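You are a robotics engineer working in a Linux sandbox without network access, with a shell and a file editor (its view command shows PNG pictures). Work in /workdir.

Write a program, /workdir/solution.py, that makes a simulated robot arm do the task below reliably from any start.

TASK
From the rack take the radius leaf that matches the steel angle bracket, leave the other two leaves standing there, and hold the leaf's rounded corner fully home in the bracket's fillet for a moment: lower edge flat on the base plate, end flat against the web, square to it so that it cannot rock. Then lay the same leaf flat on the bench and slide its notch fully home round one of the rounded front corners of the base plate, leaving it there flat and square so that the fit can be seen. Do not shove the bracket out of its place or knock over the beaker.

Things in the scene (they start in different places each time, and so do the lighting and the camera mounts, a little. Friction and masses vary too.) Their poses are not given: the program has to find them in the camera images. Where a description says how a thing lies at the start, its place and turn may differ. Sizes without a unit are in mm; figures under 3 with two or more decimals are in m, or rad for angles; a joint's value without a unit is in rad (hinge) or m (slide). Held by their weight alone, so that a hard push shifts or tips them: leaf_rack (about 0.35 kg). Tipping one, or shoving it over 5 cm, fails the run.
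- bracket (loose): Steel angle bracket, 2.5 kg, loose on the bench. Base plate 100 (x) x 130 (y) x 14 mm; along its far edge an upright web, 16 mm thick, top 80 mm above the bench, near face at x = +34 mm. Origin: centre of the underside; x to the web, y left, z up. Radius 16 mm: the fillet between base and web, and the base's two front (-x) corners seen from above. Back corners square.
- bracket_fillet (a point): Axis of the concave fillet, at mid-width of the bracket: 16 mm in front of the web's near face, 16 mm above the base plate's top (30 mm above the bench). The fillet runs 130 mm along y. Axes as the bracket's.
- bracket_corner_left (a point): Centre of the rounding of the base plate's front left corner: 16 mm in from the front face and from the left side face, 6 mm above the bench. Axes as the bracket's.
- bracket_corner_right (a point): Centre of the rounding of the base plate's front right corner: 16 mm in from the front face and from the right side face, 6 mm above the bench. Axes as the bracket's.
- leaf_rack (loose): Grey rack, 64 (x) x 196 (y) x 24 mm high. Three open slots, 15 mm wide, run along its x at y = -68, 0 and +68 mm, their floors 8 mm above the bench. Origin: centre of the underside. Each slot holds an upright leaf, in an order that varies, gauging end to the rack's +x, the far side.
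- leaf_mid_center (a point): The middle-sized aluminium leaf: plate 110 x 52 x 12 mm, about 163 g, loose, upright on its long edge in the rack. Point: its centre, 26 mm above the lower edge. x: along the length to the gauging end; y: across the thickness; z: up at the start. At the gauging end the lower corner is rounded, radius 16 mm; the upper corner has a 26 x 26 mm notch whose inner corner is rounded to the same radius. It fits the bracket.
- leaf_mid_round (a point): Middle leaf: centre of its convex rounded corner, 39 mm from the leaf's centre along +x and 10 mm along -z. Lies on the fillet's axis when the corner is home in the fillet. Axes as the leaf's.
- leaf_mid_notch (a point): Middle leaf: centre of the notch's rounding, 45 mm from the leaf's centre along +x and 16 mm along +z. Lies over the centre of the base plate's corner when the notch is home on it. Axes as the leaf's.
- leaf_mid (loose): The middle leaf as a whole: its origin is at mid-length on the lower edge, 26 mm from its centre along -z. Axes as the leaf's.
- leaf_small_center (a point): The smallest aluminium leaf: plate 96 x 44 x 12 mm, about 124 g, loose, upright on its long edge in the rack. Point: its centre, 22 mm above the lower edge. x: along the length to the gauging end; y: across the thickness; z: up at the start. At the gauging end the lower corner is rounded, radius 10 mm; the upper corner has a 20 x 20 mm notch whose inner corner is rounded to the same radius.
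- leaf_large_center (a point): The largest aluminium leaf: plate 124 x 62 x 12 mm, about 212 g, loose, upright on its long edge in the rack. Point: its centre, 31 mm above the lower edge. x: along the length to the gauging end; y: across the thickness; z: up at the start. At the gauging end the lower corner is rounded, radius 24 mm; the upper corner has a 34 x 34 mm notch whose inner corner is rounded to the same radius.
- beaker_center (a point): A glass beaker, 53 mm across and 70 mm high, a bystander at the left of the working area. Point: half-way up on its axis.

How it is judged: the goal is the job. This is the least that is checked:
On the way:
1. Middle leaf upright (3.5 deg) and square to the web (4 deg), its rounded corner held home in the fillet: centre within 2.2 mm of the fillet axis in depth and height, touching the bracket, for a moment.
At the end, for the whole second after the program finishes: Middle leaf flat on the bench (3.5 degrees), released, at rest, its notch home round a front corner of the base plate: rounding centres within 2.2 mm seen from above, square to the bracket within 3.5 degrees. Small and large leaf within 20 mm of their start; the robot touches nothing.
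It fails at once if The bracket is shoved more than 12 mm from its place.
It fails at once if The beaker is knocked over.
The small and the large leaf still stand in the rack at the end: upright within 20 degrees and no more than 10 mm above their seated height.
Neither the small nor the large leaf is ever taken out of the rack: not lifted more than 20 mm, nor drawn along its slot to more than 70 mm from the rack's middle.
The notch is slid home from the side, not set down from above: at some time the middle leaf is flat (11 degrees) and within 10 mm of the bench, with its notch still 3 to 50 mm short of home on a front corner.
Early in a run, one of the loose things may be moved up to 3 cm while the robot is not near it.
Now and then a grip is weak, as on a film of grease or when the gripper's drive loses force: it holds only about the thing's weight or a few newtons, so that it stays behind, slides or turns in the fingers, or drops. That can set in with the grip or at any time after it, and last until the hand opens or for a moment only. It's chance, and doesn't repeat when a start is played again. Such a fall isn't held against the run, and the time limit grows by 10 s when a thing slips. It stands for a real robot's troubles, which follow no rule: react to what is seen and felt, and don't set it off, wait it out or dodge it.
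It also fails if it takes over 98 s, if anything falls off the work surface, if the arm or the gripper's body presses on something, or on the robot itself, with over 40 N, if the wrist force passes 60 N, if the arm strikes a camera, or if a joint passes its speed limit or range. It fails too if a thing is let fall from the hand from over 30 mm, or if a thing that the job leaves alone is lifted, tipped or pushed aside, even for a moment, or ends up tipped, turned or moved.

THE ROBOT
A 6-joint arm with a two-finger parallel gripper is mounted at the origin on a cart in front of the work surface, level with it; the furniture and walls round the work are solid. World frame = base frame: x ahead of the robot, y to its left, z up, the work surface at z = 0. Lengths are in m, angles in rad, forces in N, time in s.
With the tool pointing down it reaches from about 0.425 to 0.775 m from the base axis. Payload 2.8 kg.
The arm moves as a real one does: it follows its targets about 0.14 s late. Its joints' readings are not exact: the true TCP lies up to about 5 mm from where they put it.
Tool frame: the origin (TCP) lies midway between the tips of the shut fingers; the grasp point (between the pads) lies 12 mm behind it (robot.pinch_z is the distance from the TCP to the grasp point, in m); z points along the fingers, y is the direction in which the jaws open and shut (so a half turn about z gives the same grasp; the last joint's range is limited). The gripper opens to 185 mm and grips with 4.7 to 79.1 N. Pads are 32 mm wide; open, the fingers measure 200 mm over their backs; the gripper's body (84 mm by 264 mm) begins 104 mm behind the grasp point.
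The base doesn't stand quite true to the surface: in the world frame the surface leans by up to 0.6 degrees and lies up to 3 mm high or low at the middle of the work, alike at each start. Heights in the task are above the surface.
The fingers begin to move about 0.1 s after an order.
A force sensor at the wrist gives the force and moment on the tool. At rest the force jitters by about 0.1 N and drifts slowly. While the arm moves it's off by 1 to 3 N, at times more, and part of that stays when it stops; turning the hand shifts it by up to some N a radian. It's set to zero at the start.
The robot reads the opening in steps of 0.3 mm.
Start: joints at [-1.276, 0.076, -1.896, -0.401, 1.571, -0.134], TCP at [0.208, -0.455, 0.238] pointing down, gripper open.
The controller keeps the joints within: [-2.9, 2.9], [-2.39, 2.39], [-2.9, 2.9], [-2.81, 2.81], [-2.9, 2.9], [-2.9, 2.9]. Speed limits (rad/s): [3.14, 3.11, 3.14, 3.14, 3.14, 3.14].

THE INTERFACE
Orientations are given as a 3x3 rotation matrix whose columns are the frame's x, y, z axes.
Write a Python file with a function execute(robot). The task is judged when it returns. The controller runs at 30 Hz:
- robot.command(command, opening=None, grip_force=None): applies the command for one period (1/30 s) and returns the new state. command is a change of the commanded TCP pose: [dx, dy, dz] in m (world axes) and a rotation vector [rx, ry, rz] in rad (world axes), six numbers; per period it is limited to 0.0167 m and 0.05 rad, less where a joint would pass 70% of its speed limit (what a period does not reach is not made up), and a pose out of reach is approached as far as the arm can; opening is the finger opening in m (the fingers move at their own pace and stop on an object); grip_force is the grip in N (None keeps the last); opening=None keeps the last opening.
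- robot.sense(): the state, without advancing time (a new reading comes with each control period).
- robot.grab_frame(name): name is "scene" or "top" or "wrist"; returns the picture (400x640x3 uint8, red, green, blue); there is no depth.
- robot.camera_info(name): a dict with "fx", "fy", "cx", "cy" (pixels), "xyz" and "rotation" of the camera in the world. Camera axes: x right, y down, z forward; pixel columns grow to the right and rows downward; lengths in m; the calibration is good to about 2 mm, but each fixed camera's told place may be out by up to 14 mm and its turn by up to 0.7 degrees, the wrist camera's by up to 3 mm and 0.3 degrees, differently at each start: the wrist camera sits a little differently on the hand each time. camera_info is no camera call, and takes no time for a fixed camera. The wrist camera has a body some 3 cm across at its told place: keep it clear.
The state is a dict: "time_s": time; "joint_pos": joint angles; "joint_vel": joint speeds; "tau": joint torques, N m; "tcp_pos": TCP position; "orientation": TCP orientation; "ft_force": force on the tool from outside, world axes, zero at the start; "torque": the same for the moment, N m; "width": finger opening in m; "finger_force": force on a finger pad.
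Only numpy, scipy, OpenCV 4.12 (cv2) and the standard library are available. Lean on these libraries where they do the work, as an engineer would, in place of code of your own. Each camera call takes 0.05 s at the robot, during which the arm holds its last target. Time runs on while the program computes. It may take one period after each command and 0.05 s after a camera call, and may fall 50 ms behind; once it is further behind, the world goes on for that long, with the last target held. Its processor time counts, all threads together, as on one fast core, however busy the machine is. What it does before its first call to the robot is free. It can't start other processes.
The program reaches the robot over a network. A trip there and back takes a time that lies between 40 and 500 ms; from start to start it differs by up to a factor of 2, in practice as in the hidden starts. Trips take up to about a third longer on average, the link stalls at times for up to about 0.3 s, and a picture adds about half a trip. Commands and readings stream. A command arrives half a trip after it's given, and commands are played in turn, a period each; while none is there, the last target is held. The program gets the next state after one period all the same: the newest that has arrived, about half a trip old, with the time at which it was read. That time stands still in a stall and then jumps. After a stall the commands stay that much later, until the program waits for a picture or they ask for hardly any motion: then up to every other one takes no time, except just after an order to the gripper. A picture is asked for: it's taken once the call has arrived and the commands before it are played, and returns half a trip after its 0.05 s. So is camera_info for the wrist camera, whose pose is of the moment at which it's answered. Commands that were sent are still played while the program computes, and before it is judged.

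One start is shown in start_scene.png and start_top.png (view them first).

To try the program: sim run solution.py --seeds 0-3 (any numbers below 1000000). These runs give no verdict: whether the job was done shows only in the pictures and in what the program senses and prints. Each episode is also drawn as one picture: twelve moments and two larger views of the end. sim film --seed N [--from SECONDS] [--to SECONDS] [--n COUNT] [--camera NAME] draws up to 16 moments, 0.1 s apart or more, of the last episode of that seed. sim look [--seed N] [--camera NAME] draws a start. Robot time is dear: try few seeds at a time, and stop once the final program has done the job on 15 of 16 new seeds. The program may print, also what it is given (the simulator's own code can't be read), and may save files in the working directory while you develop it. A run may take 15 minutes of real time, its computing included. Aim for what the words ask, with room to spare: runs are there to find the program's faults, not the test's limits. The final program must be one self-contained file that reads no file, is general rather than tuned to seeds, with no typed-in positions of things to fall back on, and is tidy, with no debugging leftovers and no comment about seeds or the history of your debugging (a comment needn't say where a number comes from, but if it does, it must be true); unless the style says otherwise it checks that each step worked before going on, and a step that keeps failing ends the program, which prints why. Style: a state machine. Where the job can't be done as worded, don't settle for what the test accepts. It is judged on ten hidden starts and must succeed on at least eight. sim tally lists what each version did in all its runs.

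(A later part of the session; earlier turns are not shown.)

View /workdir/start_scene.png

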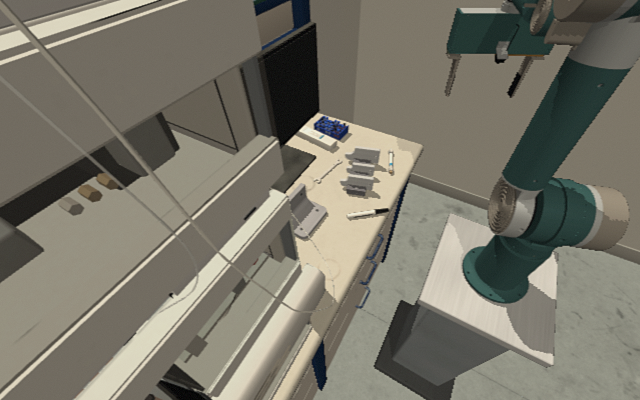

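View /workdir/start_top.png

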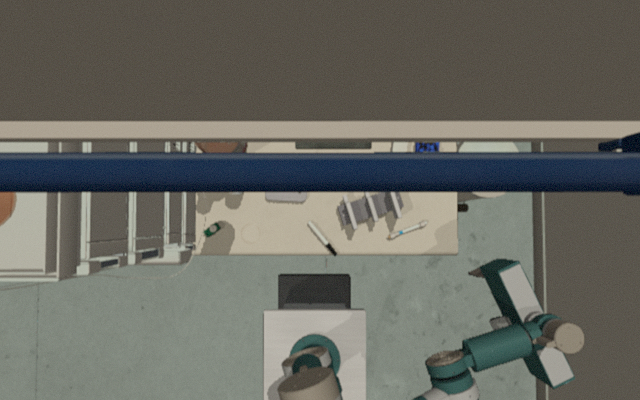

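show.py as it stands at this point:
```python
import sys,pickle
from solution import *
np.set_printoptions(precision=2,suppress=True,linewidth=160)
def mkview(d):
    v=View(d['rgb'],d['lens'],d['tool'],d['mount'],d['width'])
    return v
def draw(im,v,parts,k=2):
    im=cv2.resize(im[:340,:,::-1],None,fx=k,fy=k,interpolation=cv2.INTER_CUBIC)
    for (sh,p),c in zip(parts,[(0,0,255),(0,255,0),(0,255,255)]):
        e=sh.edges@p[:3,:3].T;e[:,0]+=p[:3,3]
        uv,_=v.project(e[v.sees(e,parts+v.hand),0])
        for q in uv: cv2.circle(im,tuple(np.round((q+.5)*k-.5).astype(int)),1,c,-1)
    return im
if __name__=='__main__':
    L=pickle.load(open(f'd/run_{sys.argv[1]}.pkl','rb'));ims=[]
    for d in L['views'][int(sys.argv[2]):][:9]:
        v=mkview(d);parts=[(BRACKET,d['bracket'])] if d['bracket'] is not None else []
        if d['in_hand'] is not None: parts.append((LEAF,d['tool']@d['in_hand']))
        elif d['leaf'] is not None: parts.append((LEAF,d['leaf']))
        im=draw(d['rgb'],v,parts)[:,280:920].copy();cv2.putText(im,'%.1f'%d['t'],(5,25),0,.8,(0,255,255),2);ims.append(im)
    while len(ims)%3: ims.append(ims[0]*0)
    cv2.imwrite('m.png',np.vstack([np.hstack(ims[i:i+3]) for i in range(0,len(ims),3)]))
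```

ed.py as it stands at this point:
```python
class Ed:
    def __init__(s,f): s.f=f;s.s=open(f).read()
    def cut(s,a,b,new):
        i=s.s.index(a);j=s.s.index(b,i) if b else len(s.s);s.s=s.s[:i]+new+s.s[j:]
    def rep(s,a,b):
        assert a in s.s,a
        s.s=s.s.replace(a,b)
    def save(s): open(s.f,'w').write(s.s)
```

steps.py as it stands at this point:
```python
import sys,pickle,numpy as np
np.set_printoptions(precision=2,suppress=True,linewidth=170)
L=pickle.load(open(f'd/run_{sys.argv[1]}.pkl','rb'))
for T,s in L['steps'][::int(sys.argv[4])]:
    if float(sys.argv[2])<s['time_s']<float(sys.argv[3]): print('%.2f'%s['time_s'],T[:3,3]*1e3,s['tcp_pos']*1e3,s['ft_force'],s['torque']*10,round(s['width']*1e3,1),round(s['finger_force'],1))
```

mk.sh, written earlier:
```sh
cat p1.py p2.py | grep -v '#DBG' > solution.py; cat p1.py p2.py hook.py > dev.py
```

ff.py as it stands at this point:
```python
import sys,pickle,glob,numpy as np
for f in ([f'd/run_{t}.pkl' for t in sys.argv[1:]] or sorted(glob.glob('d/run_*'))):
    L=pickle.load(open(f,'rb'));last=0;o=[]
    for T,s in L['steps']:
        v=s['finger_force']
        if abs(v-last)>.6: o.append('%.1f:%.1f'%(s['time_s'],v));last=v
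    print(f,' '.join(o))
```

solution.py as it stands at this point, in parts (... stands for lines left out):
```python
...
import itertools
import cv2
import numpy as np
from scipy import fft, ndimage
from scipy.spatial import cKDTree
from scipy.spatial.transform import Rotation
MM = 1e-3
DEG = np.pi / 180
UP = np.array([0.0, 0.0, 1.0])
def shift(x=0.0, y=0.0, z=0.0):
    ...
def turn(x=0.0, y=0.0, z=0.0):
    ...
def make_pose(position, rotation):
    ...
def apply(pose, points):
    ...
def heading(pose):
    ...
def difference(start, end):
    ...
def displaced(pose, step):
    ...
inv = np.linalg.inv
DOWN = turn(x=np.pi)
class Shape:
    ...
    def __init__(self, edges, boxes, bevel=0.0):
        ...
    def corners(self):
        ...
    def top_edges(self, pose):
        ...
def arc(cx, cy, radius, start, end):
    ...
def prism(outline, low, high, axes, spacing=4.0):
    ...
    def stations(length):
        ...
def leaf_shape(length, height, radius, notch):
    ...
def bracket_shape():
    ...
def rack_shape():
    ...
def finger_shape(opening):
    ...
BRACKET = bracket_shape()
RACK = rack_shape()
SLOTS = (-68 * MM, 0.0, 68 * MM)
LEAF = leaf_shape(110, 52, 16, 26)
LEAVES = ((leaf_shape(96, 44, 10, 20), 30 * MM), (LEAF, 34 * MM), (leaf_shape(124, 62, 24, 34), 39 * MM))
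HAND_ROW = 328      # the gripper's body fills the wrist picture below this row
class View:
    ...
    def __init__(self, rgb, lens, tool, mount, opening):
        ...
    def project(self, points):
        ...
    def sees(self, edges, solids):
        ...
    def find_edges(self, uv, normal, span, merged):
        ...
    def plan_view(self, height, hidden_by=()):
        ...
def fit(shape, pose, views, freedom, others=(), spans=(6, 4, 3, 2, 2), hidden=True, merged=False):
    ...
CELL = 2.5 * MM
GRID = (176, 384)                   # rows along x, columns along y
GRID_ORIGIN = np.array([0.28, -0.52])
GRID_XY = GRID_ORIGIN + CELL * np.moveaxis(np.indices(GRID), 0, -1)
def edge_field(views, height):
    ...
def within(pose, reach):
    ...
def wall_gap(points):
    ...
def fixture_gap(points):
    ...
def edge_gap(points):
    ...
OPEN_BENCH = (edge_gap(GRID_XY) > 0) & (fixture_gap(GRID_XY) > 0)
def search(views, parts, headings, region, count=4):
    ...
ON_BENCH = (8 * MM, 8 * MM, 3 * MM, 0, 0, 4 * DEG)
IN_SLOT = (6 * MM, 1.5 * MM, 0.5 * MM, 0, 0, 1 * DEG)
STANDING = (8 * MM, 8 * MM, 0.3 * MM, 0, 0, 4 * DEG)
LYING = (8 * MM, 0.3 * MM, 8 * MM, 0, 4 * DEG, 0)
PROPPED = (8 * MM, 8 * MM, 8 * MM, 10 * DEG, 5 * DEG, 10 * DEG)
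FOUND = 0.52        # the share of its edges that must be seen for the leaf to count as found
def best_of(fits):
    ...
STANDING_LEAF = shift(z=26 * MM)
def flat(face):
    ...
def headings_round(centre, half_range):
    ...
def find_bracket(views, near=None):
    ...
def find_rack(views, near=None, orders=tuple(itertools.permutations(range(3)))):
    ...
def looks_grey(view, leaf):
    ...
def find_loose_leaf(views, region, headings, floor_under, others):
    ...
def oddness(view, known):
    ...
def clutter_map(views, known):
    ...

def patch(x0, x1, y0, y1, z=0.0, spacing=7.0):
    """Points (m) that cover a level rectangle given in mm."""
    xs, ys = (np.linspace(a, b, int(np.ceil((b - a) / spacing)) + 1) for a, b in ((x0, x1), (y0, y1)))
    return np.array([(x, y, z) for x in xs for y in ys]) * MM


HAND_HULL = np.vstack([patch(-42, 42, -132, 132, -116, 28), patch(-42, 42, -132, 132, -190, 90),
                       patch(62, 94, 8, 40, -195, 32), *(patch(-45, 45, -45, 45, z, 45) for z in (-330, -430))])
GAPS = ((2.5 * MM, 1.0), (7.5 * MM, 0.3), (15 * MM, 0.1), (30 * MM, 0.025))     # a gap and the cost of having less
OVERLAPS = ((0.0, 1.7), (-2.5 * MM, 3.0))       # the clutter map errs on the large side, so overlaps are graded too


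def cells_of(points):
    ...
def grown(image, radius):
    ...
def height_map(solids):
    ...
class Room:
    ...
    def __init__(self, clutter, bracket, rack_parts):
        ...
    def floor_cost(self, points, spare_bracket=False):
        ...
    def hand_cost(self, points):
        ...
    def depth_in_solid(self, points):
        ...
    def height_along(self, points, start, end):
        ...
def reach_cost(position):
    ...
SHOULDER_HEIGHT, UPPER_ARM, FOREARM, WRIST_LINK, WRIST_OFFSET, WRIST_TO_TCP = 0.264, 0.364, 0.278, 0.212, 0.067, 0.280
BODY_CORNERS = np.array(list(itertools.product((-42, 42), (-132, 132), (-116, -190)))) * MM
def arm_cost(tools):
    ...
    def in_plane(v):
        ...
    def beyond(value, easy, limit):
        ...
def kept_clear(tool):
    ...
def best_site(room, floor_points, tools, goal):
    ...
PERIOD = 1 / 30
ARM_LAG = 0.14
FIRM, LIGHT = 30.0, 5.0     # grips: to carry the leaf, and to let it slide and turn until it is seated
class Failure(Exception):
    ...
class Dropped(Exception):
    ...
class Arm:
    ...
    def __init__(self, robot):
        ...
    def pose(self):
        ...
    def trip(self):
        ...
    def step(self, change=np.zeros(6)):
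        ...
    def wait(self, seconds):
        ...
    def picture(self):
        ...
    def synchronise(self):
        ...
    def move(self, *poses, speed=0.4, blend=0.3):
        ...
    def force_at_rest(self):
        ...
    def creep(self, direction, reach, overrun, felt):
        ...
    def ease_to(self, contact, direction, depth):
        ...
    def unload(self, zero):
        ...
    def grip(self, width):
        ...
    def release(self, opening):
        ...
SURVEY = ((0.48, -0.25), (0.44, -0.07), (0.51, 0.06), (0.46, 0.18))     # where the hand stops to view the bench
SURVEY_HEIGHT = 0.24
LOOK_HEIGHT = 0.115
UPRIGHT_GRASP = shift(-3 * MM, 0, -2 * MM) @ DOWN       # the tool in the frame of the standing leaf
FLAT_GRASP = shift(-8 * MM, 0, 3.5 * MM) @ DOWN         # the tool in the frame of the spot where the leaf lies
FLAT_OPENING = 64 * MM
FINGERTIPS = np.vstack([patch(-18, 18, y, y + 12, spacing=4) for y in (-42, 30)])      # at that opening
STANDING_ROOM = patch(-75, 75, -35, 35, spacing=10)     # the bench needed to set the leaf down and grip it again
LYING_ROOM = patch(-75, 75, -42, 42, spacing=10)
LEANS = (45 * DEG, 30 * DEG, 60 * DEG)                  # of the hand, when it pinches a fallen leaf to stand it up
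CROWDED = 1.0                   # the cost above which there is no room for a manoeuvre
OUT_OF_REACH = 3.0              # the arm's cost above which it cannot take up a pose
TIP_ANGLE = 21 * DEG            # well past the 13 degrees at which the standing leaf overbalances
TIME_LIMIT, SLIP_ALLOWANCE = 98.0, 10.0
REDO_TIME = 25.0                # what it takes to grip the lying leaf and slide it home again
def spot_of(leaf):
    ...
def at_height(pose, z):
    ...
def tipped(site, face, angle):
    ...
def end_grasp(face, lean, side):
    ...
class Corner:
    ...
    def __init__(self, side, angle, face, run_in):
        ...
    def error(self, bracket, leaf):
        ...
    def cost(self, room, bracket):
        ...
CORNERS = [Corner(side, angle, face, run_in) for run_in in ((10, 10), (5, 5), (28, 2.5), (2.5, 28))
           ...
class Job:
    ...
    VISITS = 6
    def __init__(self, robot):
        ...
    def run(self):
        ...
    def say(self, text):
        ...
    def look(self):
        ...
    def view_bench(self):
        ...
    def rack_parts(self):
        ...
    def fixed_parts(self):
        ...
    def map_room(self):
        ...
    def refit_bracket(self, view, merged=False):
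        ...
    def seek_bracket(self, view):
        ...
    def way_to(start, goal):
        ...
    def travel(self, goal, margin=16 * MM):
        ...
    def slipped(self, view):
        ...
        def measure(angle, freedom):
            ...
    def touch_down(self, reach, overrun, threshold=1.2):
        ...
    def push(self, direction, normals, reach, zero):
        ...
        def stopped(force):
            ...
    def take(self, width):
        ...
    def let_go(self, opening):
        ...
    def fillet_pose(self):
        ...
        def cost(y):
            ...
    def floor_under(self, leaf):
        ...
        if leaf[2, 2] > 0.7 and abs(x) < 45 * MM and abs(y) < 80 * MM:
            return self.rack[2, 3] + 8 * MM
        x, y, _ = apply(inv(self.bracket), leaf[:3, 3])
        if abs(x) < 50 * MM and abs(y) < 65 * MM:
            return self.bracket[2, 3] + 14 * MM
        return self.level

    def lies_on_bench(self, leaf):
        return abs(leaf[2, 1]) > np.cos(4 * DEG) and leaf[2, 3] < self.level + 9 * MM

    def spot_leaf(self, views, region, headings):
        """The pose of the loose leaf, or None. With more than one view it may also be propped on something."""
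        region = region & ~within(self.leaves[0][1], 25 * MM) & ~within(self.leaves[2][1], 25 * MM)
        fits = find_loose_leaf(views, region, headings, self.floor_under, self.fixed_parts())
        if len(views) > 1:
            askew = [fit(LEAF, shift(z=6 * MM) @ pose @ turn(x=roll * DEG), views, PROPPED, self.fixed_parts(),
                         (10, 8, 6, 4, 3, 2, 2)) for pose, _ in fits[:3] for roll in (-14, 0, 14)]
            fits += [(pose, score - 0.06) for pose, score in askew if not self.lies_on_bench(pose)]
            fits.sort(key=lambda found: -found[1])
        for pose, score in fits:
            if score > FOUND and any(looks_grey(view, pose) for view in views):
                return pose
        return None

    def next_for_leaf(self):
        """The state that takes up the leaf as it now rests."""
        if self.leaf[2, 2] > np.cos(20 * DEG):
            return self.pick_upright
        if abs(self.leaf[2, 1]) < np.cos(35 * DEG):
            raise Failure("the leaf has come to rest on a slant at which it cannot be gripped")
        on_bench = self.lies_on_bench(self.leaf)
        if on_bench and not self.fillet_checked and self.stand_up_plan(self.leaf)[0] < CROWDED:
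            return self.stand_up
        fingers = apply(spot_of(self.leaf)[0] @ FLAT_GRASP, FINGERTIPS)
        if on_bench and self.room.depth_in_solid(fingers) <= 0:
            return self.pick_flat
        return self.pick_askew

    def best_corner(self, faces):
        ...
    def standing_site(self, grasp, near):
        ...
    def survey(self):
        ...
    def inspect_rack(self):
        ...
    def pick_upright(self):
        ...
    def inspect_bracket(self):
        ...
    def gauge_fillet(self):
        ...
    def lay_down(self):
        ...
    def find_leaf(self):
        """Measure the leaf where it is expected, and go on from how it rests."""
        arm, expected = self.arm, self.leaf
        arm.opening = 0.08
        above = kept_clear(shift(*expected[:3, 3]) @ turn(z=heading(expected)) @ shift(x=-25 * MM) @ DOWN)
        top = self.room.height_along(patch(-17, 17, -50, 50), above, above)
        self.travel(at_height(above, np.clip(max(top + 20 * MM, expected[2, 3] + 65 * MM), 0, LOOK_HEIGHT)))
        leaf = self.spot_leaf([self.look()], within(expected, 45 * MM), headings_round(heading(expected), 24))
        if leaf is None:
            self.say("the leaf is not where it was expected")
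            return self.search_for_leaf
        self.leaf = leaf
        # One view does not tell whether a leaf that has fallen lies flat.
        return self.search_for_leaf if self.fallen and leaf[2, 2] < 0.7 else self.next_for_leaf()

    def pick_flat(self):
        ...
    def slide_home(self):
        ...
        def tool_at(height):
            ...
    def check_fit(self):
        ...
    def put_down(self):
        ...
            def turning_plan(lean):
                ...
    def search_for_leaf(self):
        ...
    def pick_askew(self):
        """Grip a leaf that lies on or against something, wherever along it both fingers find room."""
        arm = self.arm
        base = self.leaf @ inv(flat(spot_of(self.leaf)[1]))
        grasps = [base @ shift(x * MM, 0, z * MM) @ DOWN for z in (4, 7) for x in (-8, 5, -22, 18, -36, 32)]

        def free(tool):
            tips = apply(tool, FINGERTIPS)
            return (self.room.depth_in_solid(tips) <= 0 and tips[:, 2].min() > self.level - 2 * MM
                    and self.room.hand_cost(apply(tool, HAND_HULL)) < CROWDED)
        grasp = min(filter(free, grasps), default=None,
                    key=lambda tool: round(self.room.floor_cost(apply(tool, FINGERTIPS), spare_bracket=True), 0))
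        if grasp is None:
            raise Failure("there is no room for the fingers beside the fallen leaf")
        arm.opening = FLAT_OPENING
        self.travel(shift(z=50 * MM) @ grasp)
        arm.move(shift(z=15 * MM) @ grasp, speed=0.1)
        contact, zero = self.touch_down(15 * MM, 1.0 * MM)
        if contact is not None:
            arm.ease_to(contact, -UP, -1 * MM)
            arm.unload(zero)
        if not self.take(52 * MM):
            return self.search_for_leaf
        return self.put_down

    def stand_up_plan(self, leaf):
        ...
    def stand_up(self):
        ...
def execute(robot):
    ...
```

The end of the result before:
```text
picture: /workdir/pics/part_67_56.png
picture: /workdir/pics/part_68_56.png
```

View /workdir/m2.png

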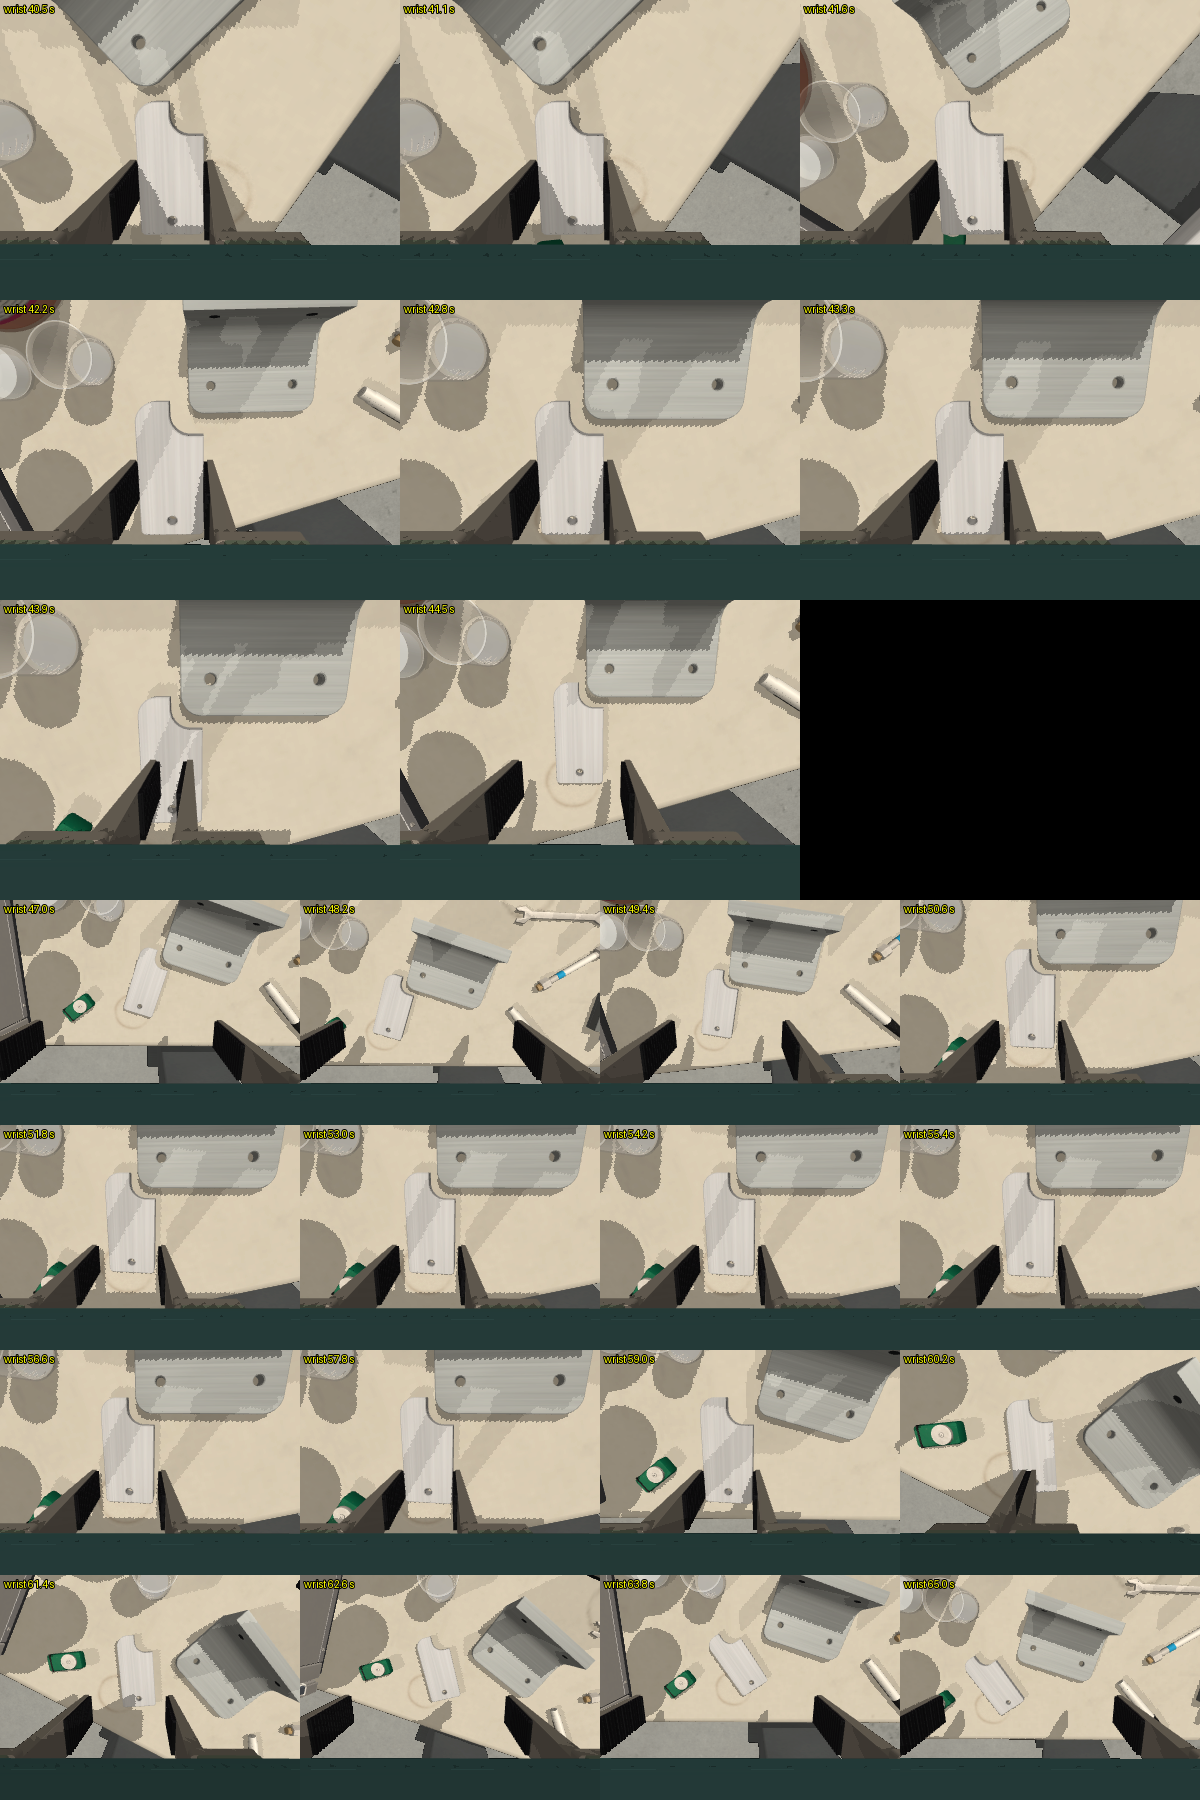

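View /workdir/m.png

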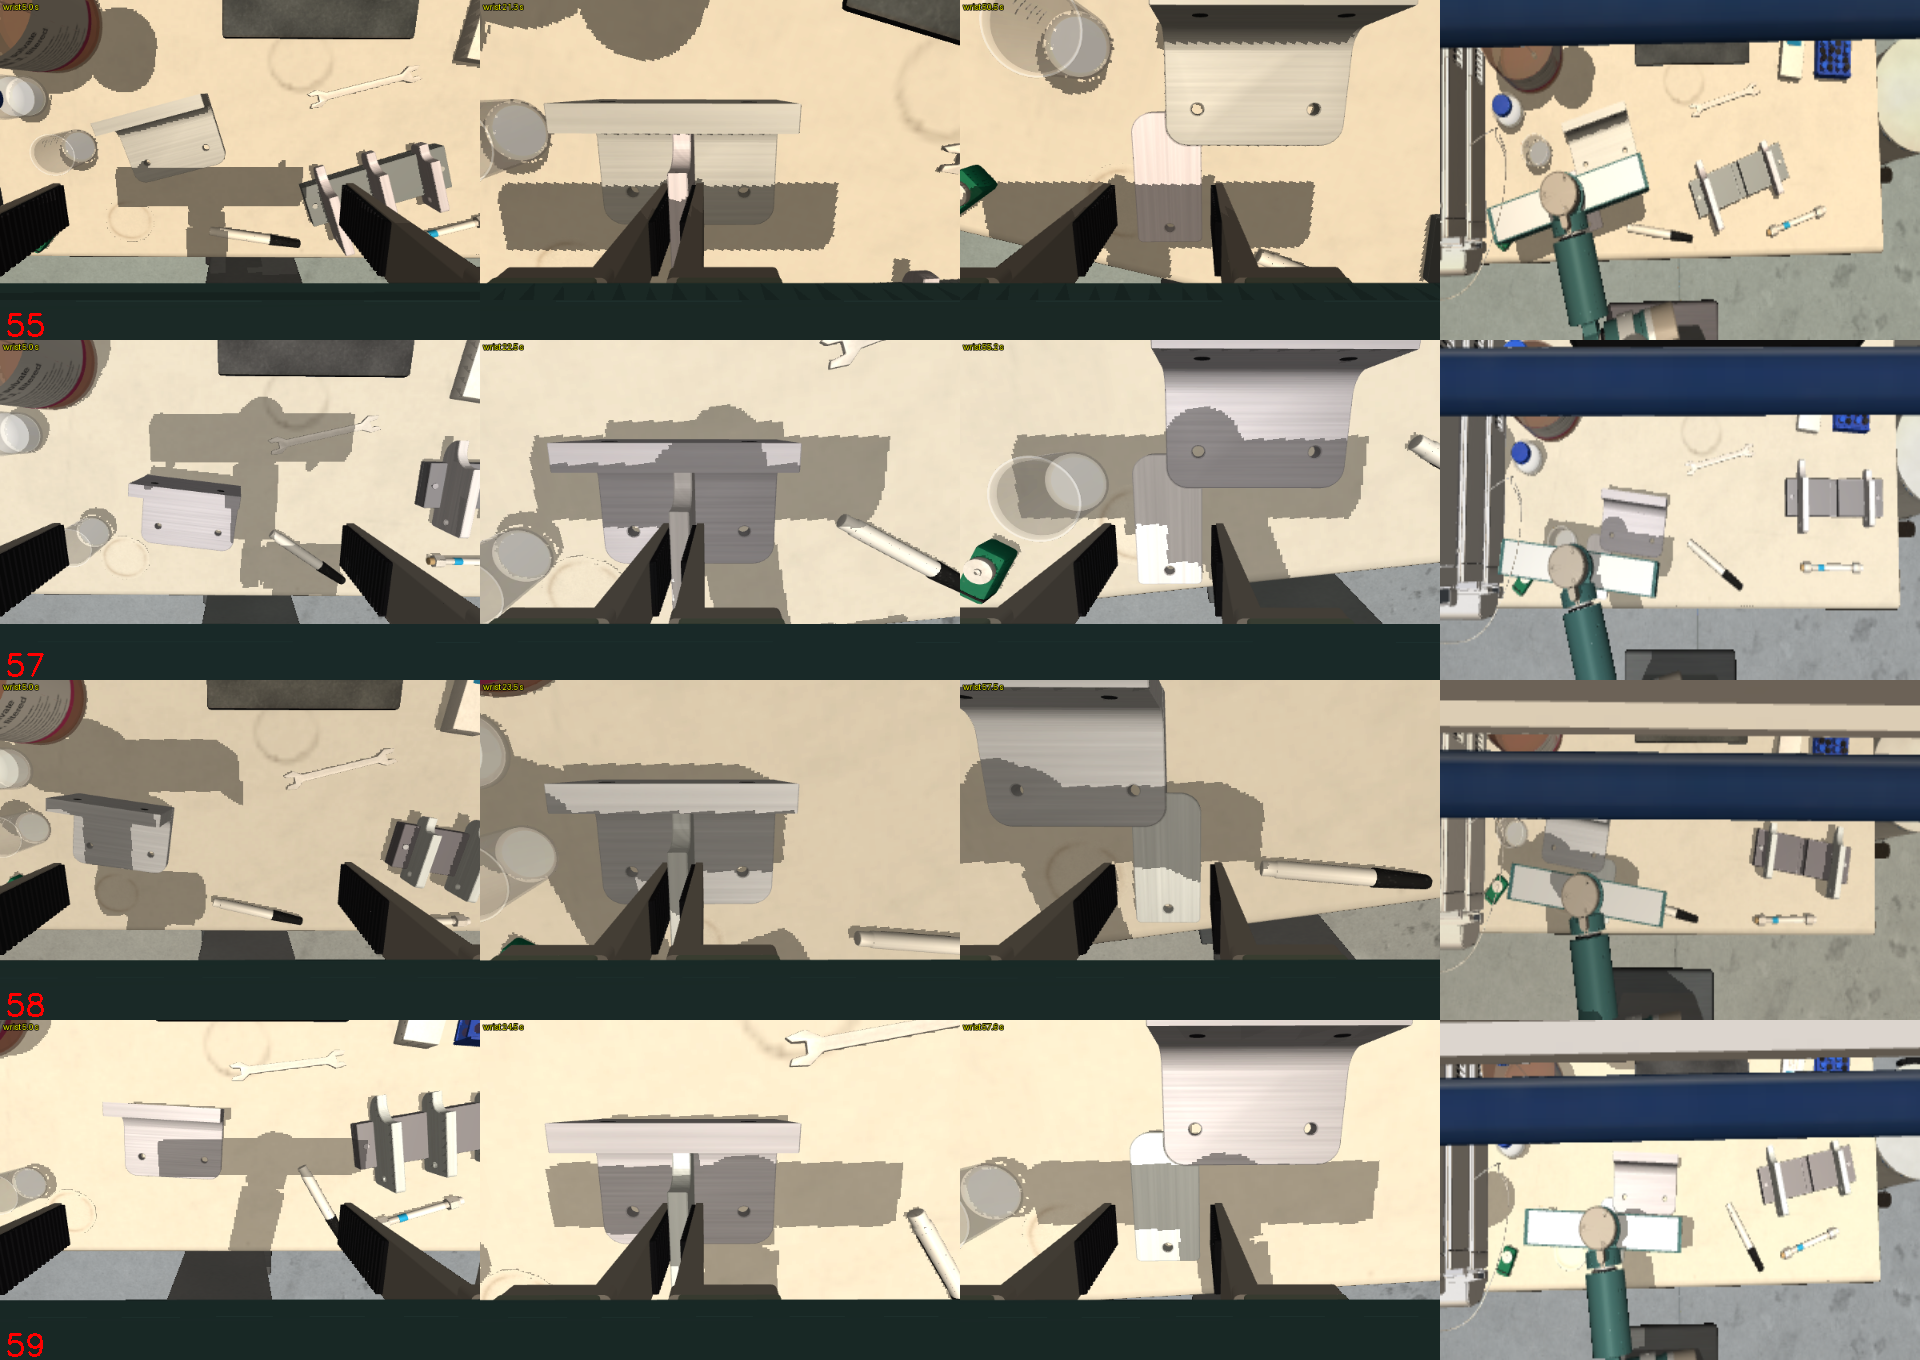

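```bash
cd /workdir && cat > injE.py <<'F'
_sl = Job.slipped
def sl(self, view):
    if self.fillet_checked and not hasattr(self, 'inj'):
        self.inj = 1; a = self.arm
        a.opening = 0.057; a.wait(0.1); a.opening = 0.0; a.wait(0.6)
    return _sl(self, view)
Job.slipped = sl
F
cat dev.py injE.py - > devE.py <<'F'
_s4 = Job.search_for_leaf
def search_for_leaf(self):
    _s4(self)
Job.search_for_leaf = search_for_leaf
F
sim run devE.py --seeds 56 | grep -v drawn | sed -n '1,4p;/pick_flat/,$p'; cat > pr.py <<'E'
from show import *
for t in sys.argv[1:]:
    L=pickle.load(open(f'd/run_{t}.pkl','rb'));W=L['views']
    for i in range(5,len(W)-1):
        if W[i]['width']>.15 and W[i+1]['width']>.15:
            V=[mkview(W[i]),mkview(W[i+1])];lev=W[i]['bracket'][2,3];others=[(BRACKET,W[i]['bracket']),(RACK,L['rack'])]
            fits=find_loose_leaf(V,within(W[i]['leaf'],.16),np.arange(-180,180,4)*DEG,lambda p:lev,others)
            def d(p,s): return f"{p[:3,3]*1e3} tilt {np.degrees(np.arccos(abs(p[2,1]))):.1f} low {apply(p,LEAF.edges[:,0])[:,2].min()*1e3:.1f} s {s:.2f}"
            print(t,i,'level',round(lev*1e3,1))
            for p,s in fits[:3]:
                print('  flat',d(p,s)); print('     freez',d(*fit(LEAF,p,V,(8*MM,8*MM,8*MM,0,4*DEG,0),others,(10,8,6,4,3,2,2))))
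                print('     prop ',d(*best_of(fit(LEAF,shift(z=6*MM)@p@turn(x=r*DEG),V,PROPPED,others,(10,8,6,4,3,2,2)) for r in(-14,0,14))))
E
python3 pr.py $(ls -t d | head -1 | cut -c5-10) 379727 372502
```

```text
seed 56: ran (49.48 s, 1.95 s of it while the program computed)
  peaks (forces smoothed over 0.04 s; joint_speed as a share of its limit): {'wrist_N': 16.03, 'joint_speed': 0.37}
  printed:
    tag 398768
     33.9 s  pick_flat
       touch down [6.23 0.11] [-2.13 -0.83  3.82]
     40.6 s  slide_home
        corners [-0.15, -0.03, -0.05, 6.23, -0.07, 0.05, -0.03, 6.2, -0.04, 0.57, 0.07, 8.51, 0.01, 0.08, 2.26, 4.76]
     42.8 s  the leaf has slipped out of the fingers
     42.8 s  find_leaf
       fits [([448.0, 176.0, 6.0], [0.0, 1.0, 0.0], -18, 0.78), ([446.0, 177.0, 6.0], [0.0, -1.0, 0.0], -18, 0.63), ([471.0, 169.0, 6.0], [0.0, -1.0, 0.0], -18, 0.49)]
     44.3 s  search_for_leaf
       bracket [511.58  73.86  -0.65] -18.1 0.78
       fits [([448.0, 176.0, 5.0], [-0.0, 1.0, -0.1], -18, 0.76), ([448.0, 175.0, 6.0], [0.0, 1.0, 0.0], -18, 0.74), ([448.0, 176.0, 4.0], [-0.0, 1.0, -0.1], -18, 0.72)]
1 run
398768 11 level 1.5
  flat [447.77 175.22   7.38] tilt nan low 1.9 s 0.73
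     freez [447.5  175.44   5.66] tilt nan low 0.2 s 0.74
     prop  [447.87 175.73   4.48] tilt 6.9 low -5.0 s 0.82
  flat [483.56  93.83   7.46] tilt 0.0 low 2.0 s 0.63
     freez [483.83  93.23  -7.35] tilt 0.0 low -12.8 s 0.61
     prop  [486.82  92.72   6.53] tilt 2.0 low -0.8 s 0.54
  flat [484.55  96.87   7.46] tilt 0.0 low 2.0 s 0.61
     freez [484.69  96.22  -8.22] tilt 0.0 low -13.7 s 0.82
     prop  [484.39  96.15  -1.7 ] tilt 0.9 low -7.7 s 0.62
379727 6 level -3.9
  flat [ 404.1  -160.69    2.02] tilt nan low -3.4 s 0.74
     freez [ 403.62 -160.61    0.27] tilt 0.0 low -5.2 s 0.76
     prop  [ 403.65 -160.62    0.18] tilt 1.0 low -5.8 s 0.76
  flat [ 404.41 -160.82    2.02] tilt nan low -3.4 s 0.64
     freez [ 403.33 -160.6    -0.29] tilt nan low -5.7 s 0.67
     prop  [ 403.3  -160.57    0.3 ] tilt 1.2 low -6.4 s 0.67
  flat [ 382.08 -154.7     2.02] tilt nan low -3.4 s 0.58
     freez [ 382.01 -154.75    0.03] tilt nan low -5.4 s 0.60
     prop  [ 382.06 -154.75    0.59] tilt 0.8 low -5.6 s 0.59
372502 7 level -3.2
  flat [515.08 -50.76   2.82] tilt 0.0 low -2.6 s 0.95
     freez [514.38 -50.85   3.26] tilt 0.0 low -2.2 s 0.91
     prop  [516.72 -50.66   7.01] tilt 11.3 low -5.0 s 0.59
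  flat [515.79 -50.49   2.82] tilt 0.0 low -2.6 s 0.88
     freez [514.64 -50.82   3.13] tilt 0.0 low -2.3 s 0.91
     prop  [515.82 -50.69   6.18] tilt 7.2 low -4.7 s 0.59
  flat [518.98 -26.97   2.82] tilt 0.0 low -2.6 s 0.69
     freez [517.13 -26.3    2.66] tilt 0.0 low -2.8 s 0.70
     prop  [518.39 -27.27   8.17] tilt 14.8 low -6.0 s 0.44
/workdir/pr.py:8: RuntimeWarning: invalid value encountered in arccos
  def d(p,s): return f"{p[:3,3]*1e3} tilt {np.degrees(np.arccos(abs(p[2,1]))):.1f} low {apply(p,LEAF.edges[:,0])[:,2].min()*1e3:.1f} s {s:.2f}"
```

```bash
cd /workdir && python3 - <<'E'
from ed import Ed
e=Ed('p2.py')
e.rep('''            fits += [(pose, score - 0.06) for pose, score in askew if not self.lies_on_bench(pose)]
''','''            fits += [(pose, score - 0.06) for pose, score in askew
                     if self.may_be_propped(pose) and pose[2, 3] > self.level + 7 * MM]
''')
e.rep('''    def lies_on_bench(self, leaf):
        return abs(leaf[2, 1]) > np.cos(4 * DEG) and leaf[2, 3] < self.level + 9 * MM
''','''    def may_be_propped(self, leaf):
        """Whether the leaf is down on its side with something close enough to be under it."""
        return leaf[2, 2] < 0.7 and self.room.floor_cost(apply(leaf, LEAF.edges[:, 0])) > 0.5
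''')
e.rep('''        on_bench = self.lies_on_bench(self.leaf)
''','''        on_bench = abs(self.leaf[2, 1]) > np.cos(4 * DEG) and self.leaf[2, 3] < self.level + 9 * MM
''')
e.rep('if self.fallen and leaf[2, 2] < 0.7 else','if self.fallen and self.may_be_propped(leaf) else')
e.rep('''        contact, zero = self.touch_down(15 * MM, 1.0 * MM)''','''        contact, zero = self.touch_down(10 * MM, 1.0 * MM)''')
e.rep('arm.move(shift(z=15 * MM) @ grasp, speed=0.1)','arm.move(shift(z=10 * MM) @ grasp, speed=0.1)')
e.save()
E
sh mk.sh; cat dev.py injE.py > devE.py; sim run devE.py --seeds 56 | grep -v drawn | sed -n '1,4p;/pick_flat/,$p'; sim run devB.py --seeds 56 | grep -v "drawn\|corners"
```

```text
seed 56: ran (63.62 s, 1.42 s of it while the program computed)
  peaks (forces smoothed over 0.04 s; joint_speed as a share of its limit): {'wrist_N': 15.68, 'joint_speed': 0.38}
  printed:
    tag 398768
     33.2 s  pick_flat
       touch down [6.17 0.13] [-2.04 -0.77  3.4 ]
     39.9 s  slide_home
        corners [-0.15, -0.03, -0.05, 6.35, -0.07, 0.05, -0.02, 6.31, -0.04, 0.54, 0.07, 8.56, 0.01, 0.08, 1.56, 4.83]
     42.1 s  the leaf has slipped out of the fingers
     42.1 s  find_leaf
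       fits [([445.0, 178.0, 6.0], [0.0, 1.0, 0.0], -18, 0.79), ([443.0, 178.0, 6.0], [-0.0, -1.0, 0.0], -18, 0.6), ([442.0, 157.0, 26.0], [0.0, 0.0, 1.0], -18, 0.48)]
     43.5 s  pick_flat
       touch down [4.07 0.07] [-2.28 -0.79  3.34]
     49.2 s  slide_home
        corners [-0.15, -0.03, -0.05, 6.35, -0.07, 0.05, -0.02, 6.31, -0.04, 0.54, 0.07, 8.56, 0.01, 0.08, 1.56, 4.83]
       in hand [-0.46  0.13  0.02] 0.73 turned 1.9 0.77 30.0
       bracket [511.09  75.11   0.99] -17.8 0.86
       touch -0.8708057757697163
       unload [-1.27  2.63 12.82]
       push 1.6321312963991397 [1.95 0.29 0.15]
       load [5.75 0.73 0.42]
       push 0.6054260575211189 [ 4.02 -1.1 ]
       load [ 3.9   4.79 -1.29]
     61.5 s  check_fit
       bracket [512.4   73.88   1.2 ] -18.0 0.78
       score 0.76
     62.2 s  the notch is 0.5 mm from home and 0.8 degrees out of square
1 run
seed 56: ran (96.42 s, 6.78 s of it while the program computed)
  peaks (forces smoothed over 0.04 s; joint_speed as a share of its limit): {'wrist_N': 18.23, 'joint_speed': 0.42}
  printed:
    tag 398768
      0.0 s  survey
        [512.1   72.97  -3.67] -18.3 0.72 [ 426.71 -275.28   -5.1 ] 0.67 trip 0.24
      6.8 s  inspect_rack
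        [ 425.86 -276.65   -2.18] 0.77 [ 416.22 -343.61   32.09]
     10.3 s  pick_upright
     12.8 s  inspect_bracket
     14.6 s  the leaf has slipped out of the fingers
     14.6 s  find_leaf
       fits [([426.0, -88.0, 6.0], [-0.0, -1.0, 0.0], -9, 0.74), ([427.0, -88.0, 6.0], [0.0, 1.0, 0.0], -8, 0.63), ([445.0, -91.0, 6.0], [0.0, 1.0, 0.0], -8, 0.56)]
     16.0 s  search_for_leaf
       bracket [510.88  73.94  -4.89] -17.7 0.74
       fits [([425.0, -88.0, 6.0], [0.0, -1.0, 0.0], -8, 0.7), ([427.0, -88.0, 6.0], [0.0, 1.0, 0.0], -8, 0.56), ([401.0, -85.0, 6.0], [0.0, -1.0, 0.0], 172, 0.5)]
       stand up inf
     19.0 s  pick_flat
       touch down [ 5.86 -1.91] [-1.98  1.13  3.78]
     26.2 s  put_down
       touch down [1.88 2.66] [-0.26  0.23  2.07]
       unload [-1.21 -0.21  7.48]
       unload [-1.23 -0.2   7.49]
     35.3 s  find_leaf
       fits [([567.0, -282.0, 4.0], [0.0, -1.0, 0.0], 90, 0.82), ([567.0, -282.0, 4.0], [-0.0, 1.0, 0.0], 90, 0.59), ([567.0, -258.0, 4.0], [0.0, 1.0, 0.0], 90, 0.5)]
       stand up 0.6296742175256037
     36.6 s  stand_up
       stand up 0.6296742175256037
       touch down [-2.7  16.11] [0.01 0.07 2.32]
     43.8 s  the fingers have no firm hold of the leaf
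     44.8 s  find_leaf
       fits [([567.0, -284.0, 4.0], [-0.0, -1.0, 0.0], 90, 0.8), ([567.0, -284.0, 4.0], [0.0, 1.0, 0.0], 90, 0.57), ([567.0, -275.0, 4.0], [-0.0, -1.0, 0.0], 90, 0.5)]
       stand up 0.630029889715956
     48.1 s  stand_up
       stand up 0.630029889715956
       touch down [-2.55 15.98] [-0.64  0.2   1.56]
     55.3 s  the fingers have no firm hold of the leaf
     56.3 s  find_leaf
       fits [([567.0, -270.0, 4.0], [-0.0, -1.0, 0.0], 95, 0.84), ([567.0, -270.0, 4.0], [0.0, 1.0, 0.0], 95, 0.66), ([565.0, -250.0, 4.0], [-0.0, -1.0, 0.0], 95, 0.54)]
       stand up 0.6816696658100166
     59.6 s  stand_up
       stand up 0.6816696658100166
       touch down [-2.59 16.02] [-1.13  0.45  1.63]
     66.8 s  the fingers have no firm hold of the leaf
     67.9 s  find_leaf
       fits [([568.0, -270.0, 4.0], [-0.0, -1.0, 0.0], 96, 0.81), ([568.0, -270.0, 4.0], [0.0, 1.0, 0.0], 95, 0.59), ([587.0, -266.0, 24.0], [0.0, 0.0, 1.0], 95, 0.48)]
       stand up 0.6824318838911548
     71.2 s  stand_up
       stand up 0.6824318838911548
       touch down [-2.48 15.92] [-0.23  0.25  1.92]
     78.4 s  the fingers have no firm hold of the leaf
     79.3 s  find_leaf
       fits [([567.0, -257.0, 4.0], [-0.0, -1.0, 0.0], 100, 0.82), ([567.0, -258.0, 4.0], [0.0, 1.0, 0.0], 100, 0.59), ([569.0, -273.0, 4.0], [0.0, 1.0, 0.0], 100, 0.48)]
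       stand up inf
     82.7 s  pick_flat
       touch down [ 2.93 -0.82] [-3.7   1.92  3.92]
     87.8 s  put_down
       touch down [3.1  2.43] [-0.18  0.22  2.15]
       unload [-1.24  0.84  7.53]
       unload [-1.44  0.98  7.68]
    Giving up: the step 'find_leaf' keeps failing.
1 run
```

```bash
cd /workdir && python3 steps.py 398768 40.5 45 5; python3 - <<'E'
import pickle,numpy as np
L=pickle.load(open('/workdir/d/run_398768.pkl','rb'))
for T,s in L['steps']:
    if 42.5<s['time_s']<42.55: print(T.round(3),s['orientation'],s['joint_pos'])
E
sim film --seed 56 --from 41.5 --to 44.5 --n 6 --camera wrist
```

```text
40.67 [ 579.04 -281.99   76.49] [ 577.39 -283.07  102.52] [-2.2   3.68  0.13] [ 0.6  10.6   1.19] 124.1 0.0
40.82 [ 579.04 -281.99   54.75] [ 577.48 -282.9    91.41] [-2.07  2.82  1.01] [ 0.71 10.29  1.02] 124.1 0.0
40.99 [ 579.04 -281.99   32.26] [ 578.92 -282.42   80.92] [-1.98  3.47  1.68] [0.64 9.67 1.29] 124.1 0.0
41.16 [ 579.04 -281.99   16.51] [ 579.03 -281.93   59.9 ] [-3.12  3.15  1.91] [ 0.8  10.05  1.29] 124.1 0.0
41.32 [ 579.04 -281.99   13.41] [ 578.9  -281.78   38.05] [-2.44  2.45  1.43] [ 0.69 10.31  1.13] 124.1 0.0
41.50 [ 579.04 -281.99   13.41] [ 578.66 -281.67   18.84] [-1.96  2.68  0.7 ] [ 0.68 10.65  1.25] 124.1 0.0
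41.66 [ 579.04 -281.99   13.41] [ 579.49 -282.09   16.01] [-1.33  3.09 10.23] [1.87 4.84 1.02] 124.1 0.0
41.82 [ 579.04 -281.99   13.41] [ 579.72 -282.12   16.08] [-1.76  2.78  9.02] [1.53 5.55 1.07] 124.1 0.0
42.00 [ 579.04 -281.99   13.13] [ 579.74 -282.13   16.1 ] [-1.85  2.76  8.88] [1.47 5.74 1.05] 124.1 0.0
42.14 [ 579.04 -281.99   12.77] [ 579.74 -282.13   16.1 ] [-1.9   2.74  8.99] [1.55 5.73 1.17] 124.1 0.0
42.31 [ 579.04 -281.99   12.42] [ 579.8  -282.18   16.1 ] [-1.42  2.67 10.22] [1.62 4.44 1.08] 124.1 0.0
42.48 [ 579.04 -281.99   16.08] [ 579.92 -282.29   16.13] [-2.17  3.21 12.44] [2.3  4.3  1.15] 124.1 0.0
42.66 [ 579.04 -281.99   18.11] [ 580.1  -282.44   16.17] [-1.08  2.98 13.39] [2.16 2.39 1.15] 124.1 0.0
42.83 [ 579.04 -281.99   18.11] [ 580.2  -282.63   17.13] [-1.93  2.77  0.68] [ 0.67 10.22  1.2 ] 124.1 0.0
43.00 [ 579.04 -281.99   18.11] [ 579.49 -282.11   18.38] [-2.15  3.32  0.79] [ 0.74 10.29  1.24] 124.1 0.0
43.13 [ 579.04 -281.99   18.11] [ 579.18 -281.83   18.35] [-2.22  3.21  0.74] [ 0.68 10.23  1.3 ] 124.1 0.0
43.33 [ 579.04 -281.99   18.11] [ 579.01 -281.68   18.34] [-2.2   3.06  0.93] [ 0.66 10.14  1.25] 124.1 0.0
43.50 [ 579.04 -281.99   18.11] [ 578.96 -281.64   18.37] [-2.15  2.98  0.78] [ 0.77 10.23  1.22] 118.8 0.0
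43.67 [ 579.04 -281.99   18.11] [ 579.76 -281.38   20.26] [-1.58  3.77 19.94] [  3.17 -22.06   3.1 ] 91.4 9.2
43.83 [ 579.04 -281.99   18.11] [ 580.02 -281.33   20.83] [-2.29  3.54 13.35] [  2.44 -10.17   2.15] 58.7 6.1
44.00 [ 579.04 -281.99   18.11] [ 580.01 -281.34   20.83] [-2.42  3.17 13.21] [  1.61 -10.16   1.58] 27.4 6.1
44.16 [ 579.04 -281.99   18.11] [ 580.01 -281.35   20.83] [-2.31  3.07 13.32] [  0.93 -10.2    1.07] 7.2 6.1
44.33 [ 579.04 -281.99   18.11] [ 580.02 -281.36   20.84] [-2.36  2.56 13.26] [  0.36 -10.21   0.37] 34.6 6.1
44.48 [ 571.71 -282.02   25.44] [ 580.   -281.39   20.84] [-2.06  1.4  13.35] [ -1.21 -10.64  -1.09] 64.3 6.2
44.66 [ 555.18 -282.08   41.97] [ 580.   -281.38   20.82] [-2.15  2.26 12.52] [ 0.01 -9.03 -0.12] 97.0 5.7
44.83 [ 550.76 -282.1    49.45] [ 572.92 -279.01   22.05] [-1.48  3.03 -0.08] [ 0.69 10.67  1.23] 123.8 0.0
[[ 0.707  0.004  0.707  0.579]
 [ 0.003 -1.     0.003 -0.282]
 [ 0.707  0.    -0.707  0.018]
 [ 0.     0.     0.     1.   ]] [[ 0.70254322  0.00514493  0.71162248]
 [ 0.00626592 -0.99997982  0.00104373]
 [ 0.71161349  0.0037257  -0.70256128]] [-0.77961819  1.30001158 -2.03543157 -2.38821529  2.0955716  -0.61362653]
[[ 0.707  0.004  0.707  0.579]
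 [ 0.003 -1.     0.003 -0.282]
 [ 0.707  0.    -0.707  0.018]
 [ 0.     0.     0.     1.   ]] [[ 7.02455024e-01  5.14973368e-03  7.11709505e-01]
 [ 6.35507391e-03 -9.99979342e-01  9.63136919e-04]
 [ 7.11699763e-01  3.84640614e-03 -7.02473240e-01]] [-0.77961582  1.30018206 -2.03525974 -2.38838567  2.09557468 -0.61362811]
picture: /workdir/pics/part_77_56.png
```

```bash
cd /workdir && python3 - <<'E'
from ed import Ed
e=Ed('p2.py')
s=open('p2.py').read()
a=s.index('HAND_HULL = '); b=s.index('GAPS = (')
e.rep(s[a:b],'''HAND_HULL = np.vstack([     # in the tool frame: the gripper's body, the camera and the wrist
    patch(-14, 14, -132, 132, -116, 28), *(patch(x, x, -132, 132, -116, 13) for x in (-42, 42)),
    patch(-42, 42, -132, 132, -190, 90), patch(62, 94, 8, 40, -195, 32),
    *(patch(-45, 45, -45, 45, z, 45) for z in (-330, -430))])
''')
e.save()
E
sh mk.sh; sim run devB.py --seeds 56 | grep -v "drawn\|corners"
```

```text
seed 56: ran (111.47 s, 3.99 s of it while the program computed)
  peaks (forces smoothed over 0.04 s; joint_speed as a share of its limit): {'wrist_N': 16.9, 'joint_speed': 0.52}
  printed:
    tag 398768
      0.0 s  survey
        [512.13  72.94  -3.72] -18.3 0.72 [ 426.75 -275.25   -5.01] 0.67 trip 0.26
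      6.8 s  inspect_rack
        [ 425.93 -276.74   -2.14] 0.77 [ 416.41 -343.78   32.1 ]
     10.2 s  pick_upright
     12.6 s  inspect_bracket
     14.4 s  the leaf has slipped out of the fingers
     14.4 s  find_leaf
       fits [([434.0, -92.0, 6.0], [-0.0, -1.0, 0.0], -11, 0.7), ([447.0, -95.0, 6.0], [-0.0, -1.0, 0.0], -9, 0.63), ([447.0, -95.0, 6.0], [0.0, 1.0, 0.0], -9, 0.58)]
     15.9 s  search_for_leaf
       bracket [510.93  73.76  -4.92] -17.6 0.74
       fits [([433.0, -93.0, 6.0], [-0.0, -1.0, 0.0], -9, 0.72), ([511.0, -125.0, 26.0], [0.0, 0.0, 1.0], 121, 0.57), ([436.0, -93.0, 6.0], [0.0, 1.0, 0.0], -9, 0.56)]
       stand up inf
     18.9 s  pick_flat
       touch down [ 5.8  -1.82] [-2.69  1.2   4.07]
     26.2 s  put_down
       touch down [-0.12  4.71] [-0.64  0.53  3.79]
       unload [-2.    1.21  9.85]
       unload [-1.93  1.19  9.74]
       unload [ 1.97 -1.13  5.42]
     35.6 s  find_leaf
       fits [([567.0, -282.0, 4.0], [0.0, -1.0, 0.0], 90, 0.81), ([567.0, -282.0, 4.0], [-0.0, 1.0, 0.0], 90, 0.58), ([567.0, -258.0, 4.0], [0.0, 1.0, 0.0], 90, 0.49)]
       stand up 0.5474165793197134
     36.9 s  stand_up
       stand up 0.5474165793197134
       touch down [3.96 6.23] [-0.63  0.55  1.58]
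       touch down [ 6.62 11.91] [-0.9  -0.09  1.75]
     56.5 s  find_leaf
       fits [([545.0, -348.0, 24.0], [0.0, 0.0, 1.0], -45, 0.78), ([562.0, -365.0, 24.0], [0.0, 0.0, 1.0], -46, 0.55), ([559.0, -330.0, 4.0], [0.0, 1.0, 0.0], -45, 0.43)]
     60.1 s  pick_upright
     62.3 s  inspect_bracket
       in hand [-1.8  -0.06  2.2 ] 0.86 turned 4.9 0.84 30.0
        [509.97  74.7    0.94] -17.8 0.72
     65.3 s  gauge_fillet
       in hand [ 0.11 -0.    2.95] 0.83 turned 0.3 0.83 30.0
       bracket [509.34  74.53   1.4 ] -17.8 0.76
       touch down [ 7.58 38.72] [-2.07 -0.23  8.28]
       push 5.642789356595838 [2.14 1.03]
     74.1 s  held in the fillet with 8.1 N on the web and 8.2 N on the plate
       short -1.0627340429352983 0.77
     74.6 s  lay_down
       site [455. 205.   0.] -59.99999999999999 0.13
       touch down [ 6.3  24.85] [-0.52 -0.4   2.48]
     81.6 s  find_leaf
       fits [([439.0, 196.0, 7.0], [0.0, 1.0, 0.0], -60, 0.81), ([439.0, 195.0, 7.0], [-0.0, -1.0, 0.0], -60, 0.63), ([447.0, 181.0, 7.0], [0.0, 1.0, 0.0], -60, 0.6)]
     83.1 s  pick_flat
       touch down [4.57 0.37] [-0.75 -0.26  3.23]
     88.9 s  slide_home
       in hand [-0.09 -0.21  0.46] 0.73 turned 2.8 0.76 30.0
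       bracket [510.79  75.08   0.3 ] -17.9 0.86
     91.7 s  the leaf has slipped out of the fingers
     91.7 s  find_leaf
       fits [([448.0, 172.0, 6.0], [0.0, 1.0, 0.0], -19, 0.78), ([448.0, 172.0, 6.0], [-0.0, -1.0, 0.0], -19, 0.69), ([463.0, 167.0, 6.0], [0.0, -1.0, 0.0], -19, 0.48)]
     93.2 s  pick_flat
       touch down [4.3  0.07] [-1.02 -0.53  3.19]
     99.0 s  slide_home
       in hand [-0.39  0.05 -0.03] 0.73 turned 2.9 0.78 30.0
       bracket [510.44  75.37   0.54] -17.7 0.87
       touch -0.4204675771258036
       unload [-1.16  2.61 12.04]
       push 2.776987392120079 [2.1  1.08 0.18]
       load [5.58 4.15 1.09]
    109.3 s  check_fit
       bracket [511.13  74.85   0.92] -17.8 0.76
       score 0.77
    109.9 s  the notch is 0.7 mm from home and 0.5 degrees out of square
1 run
```

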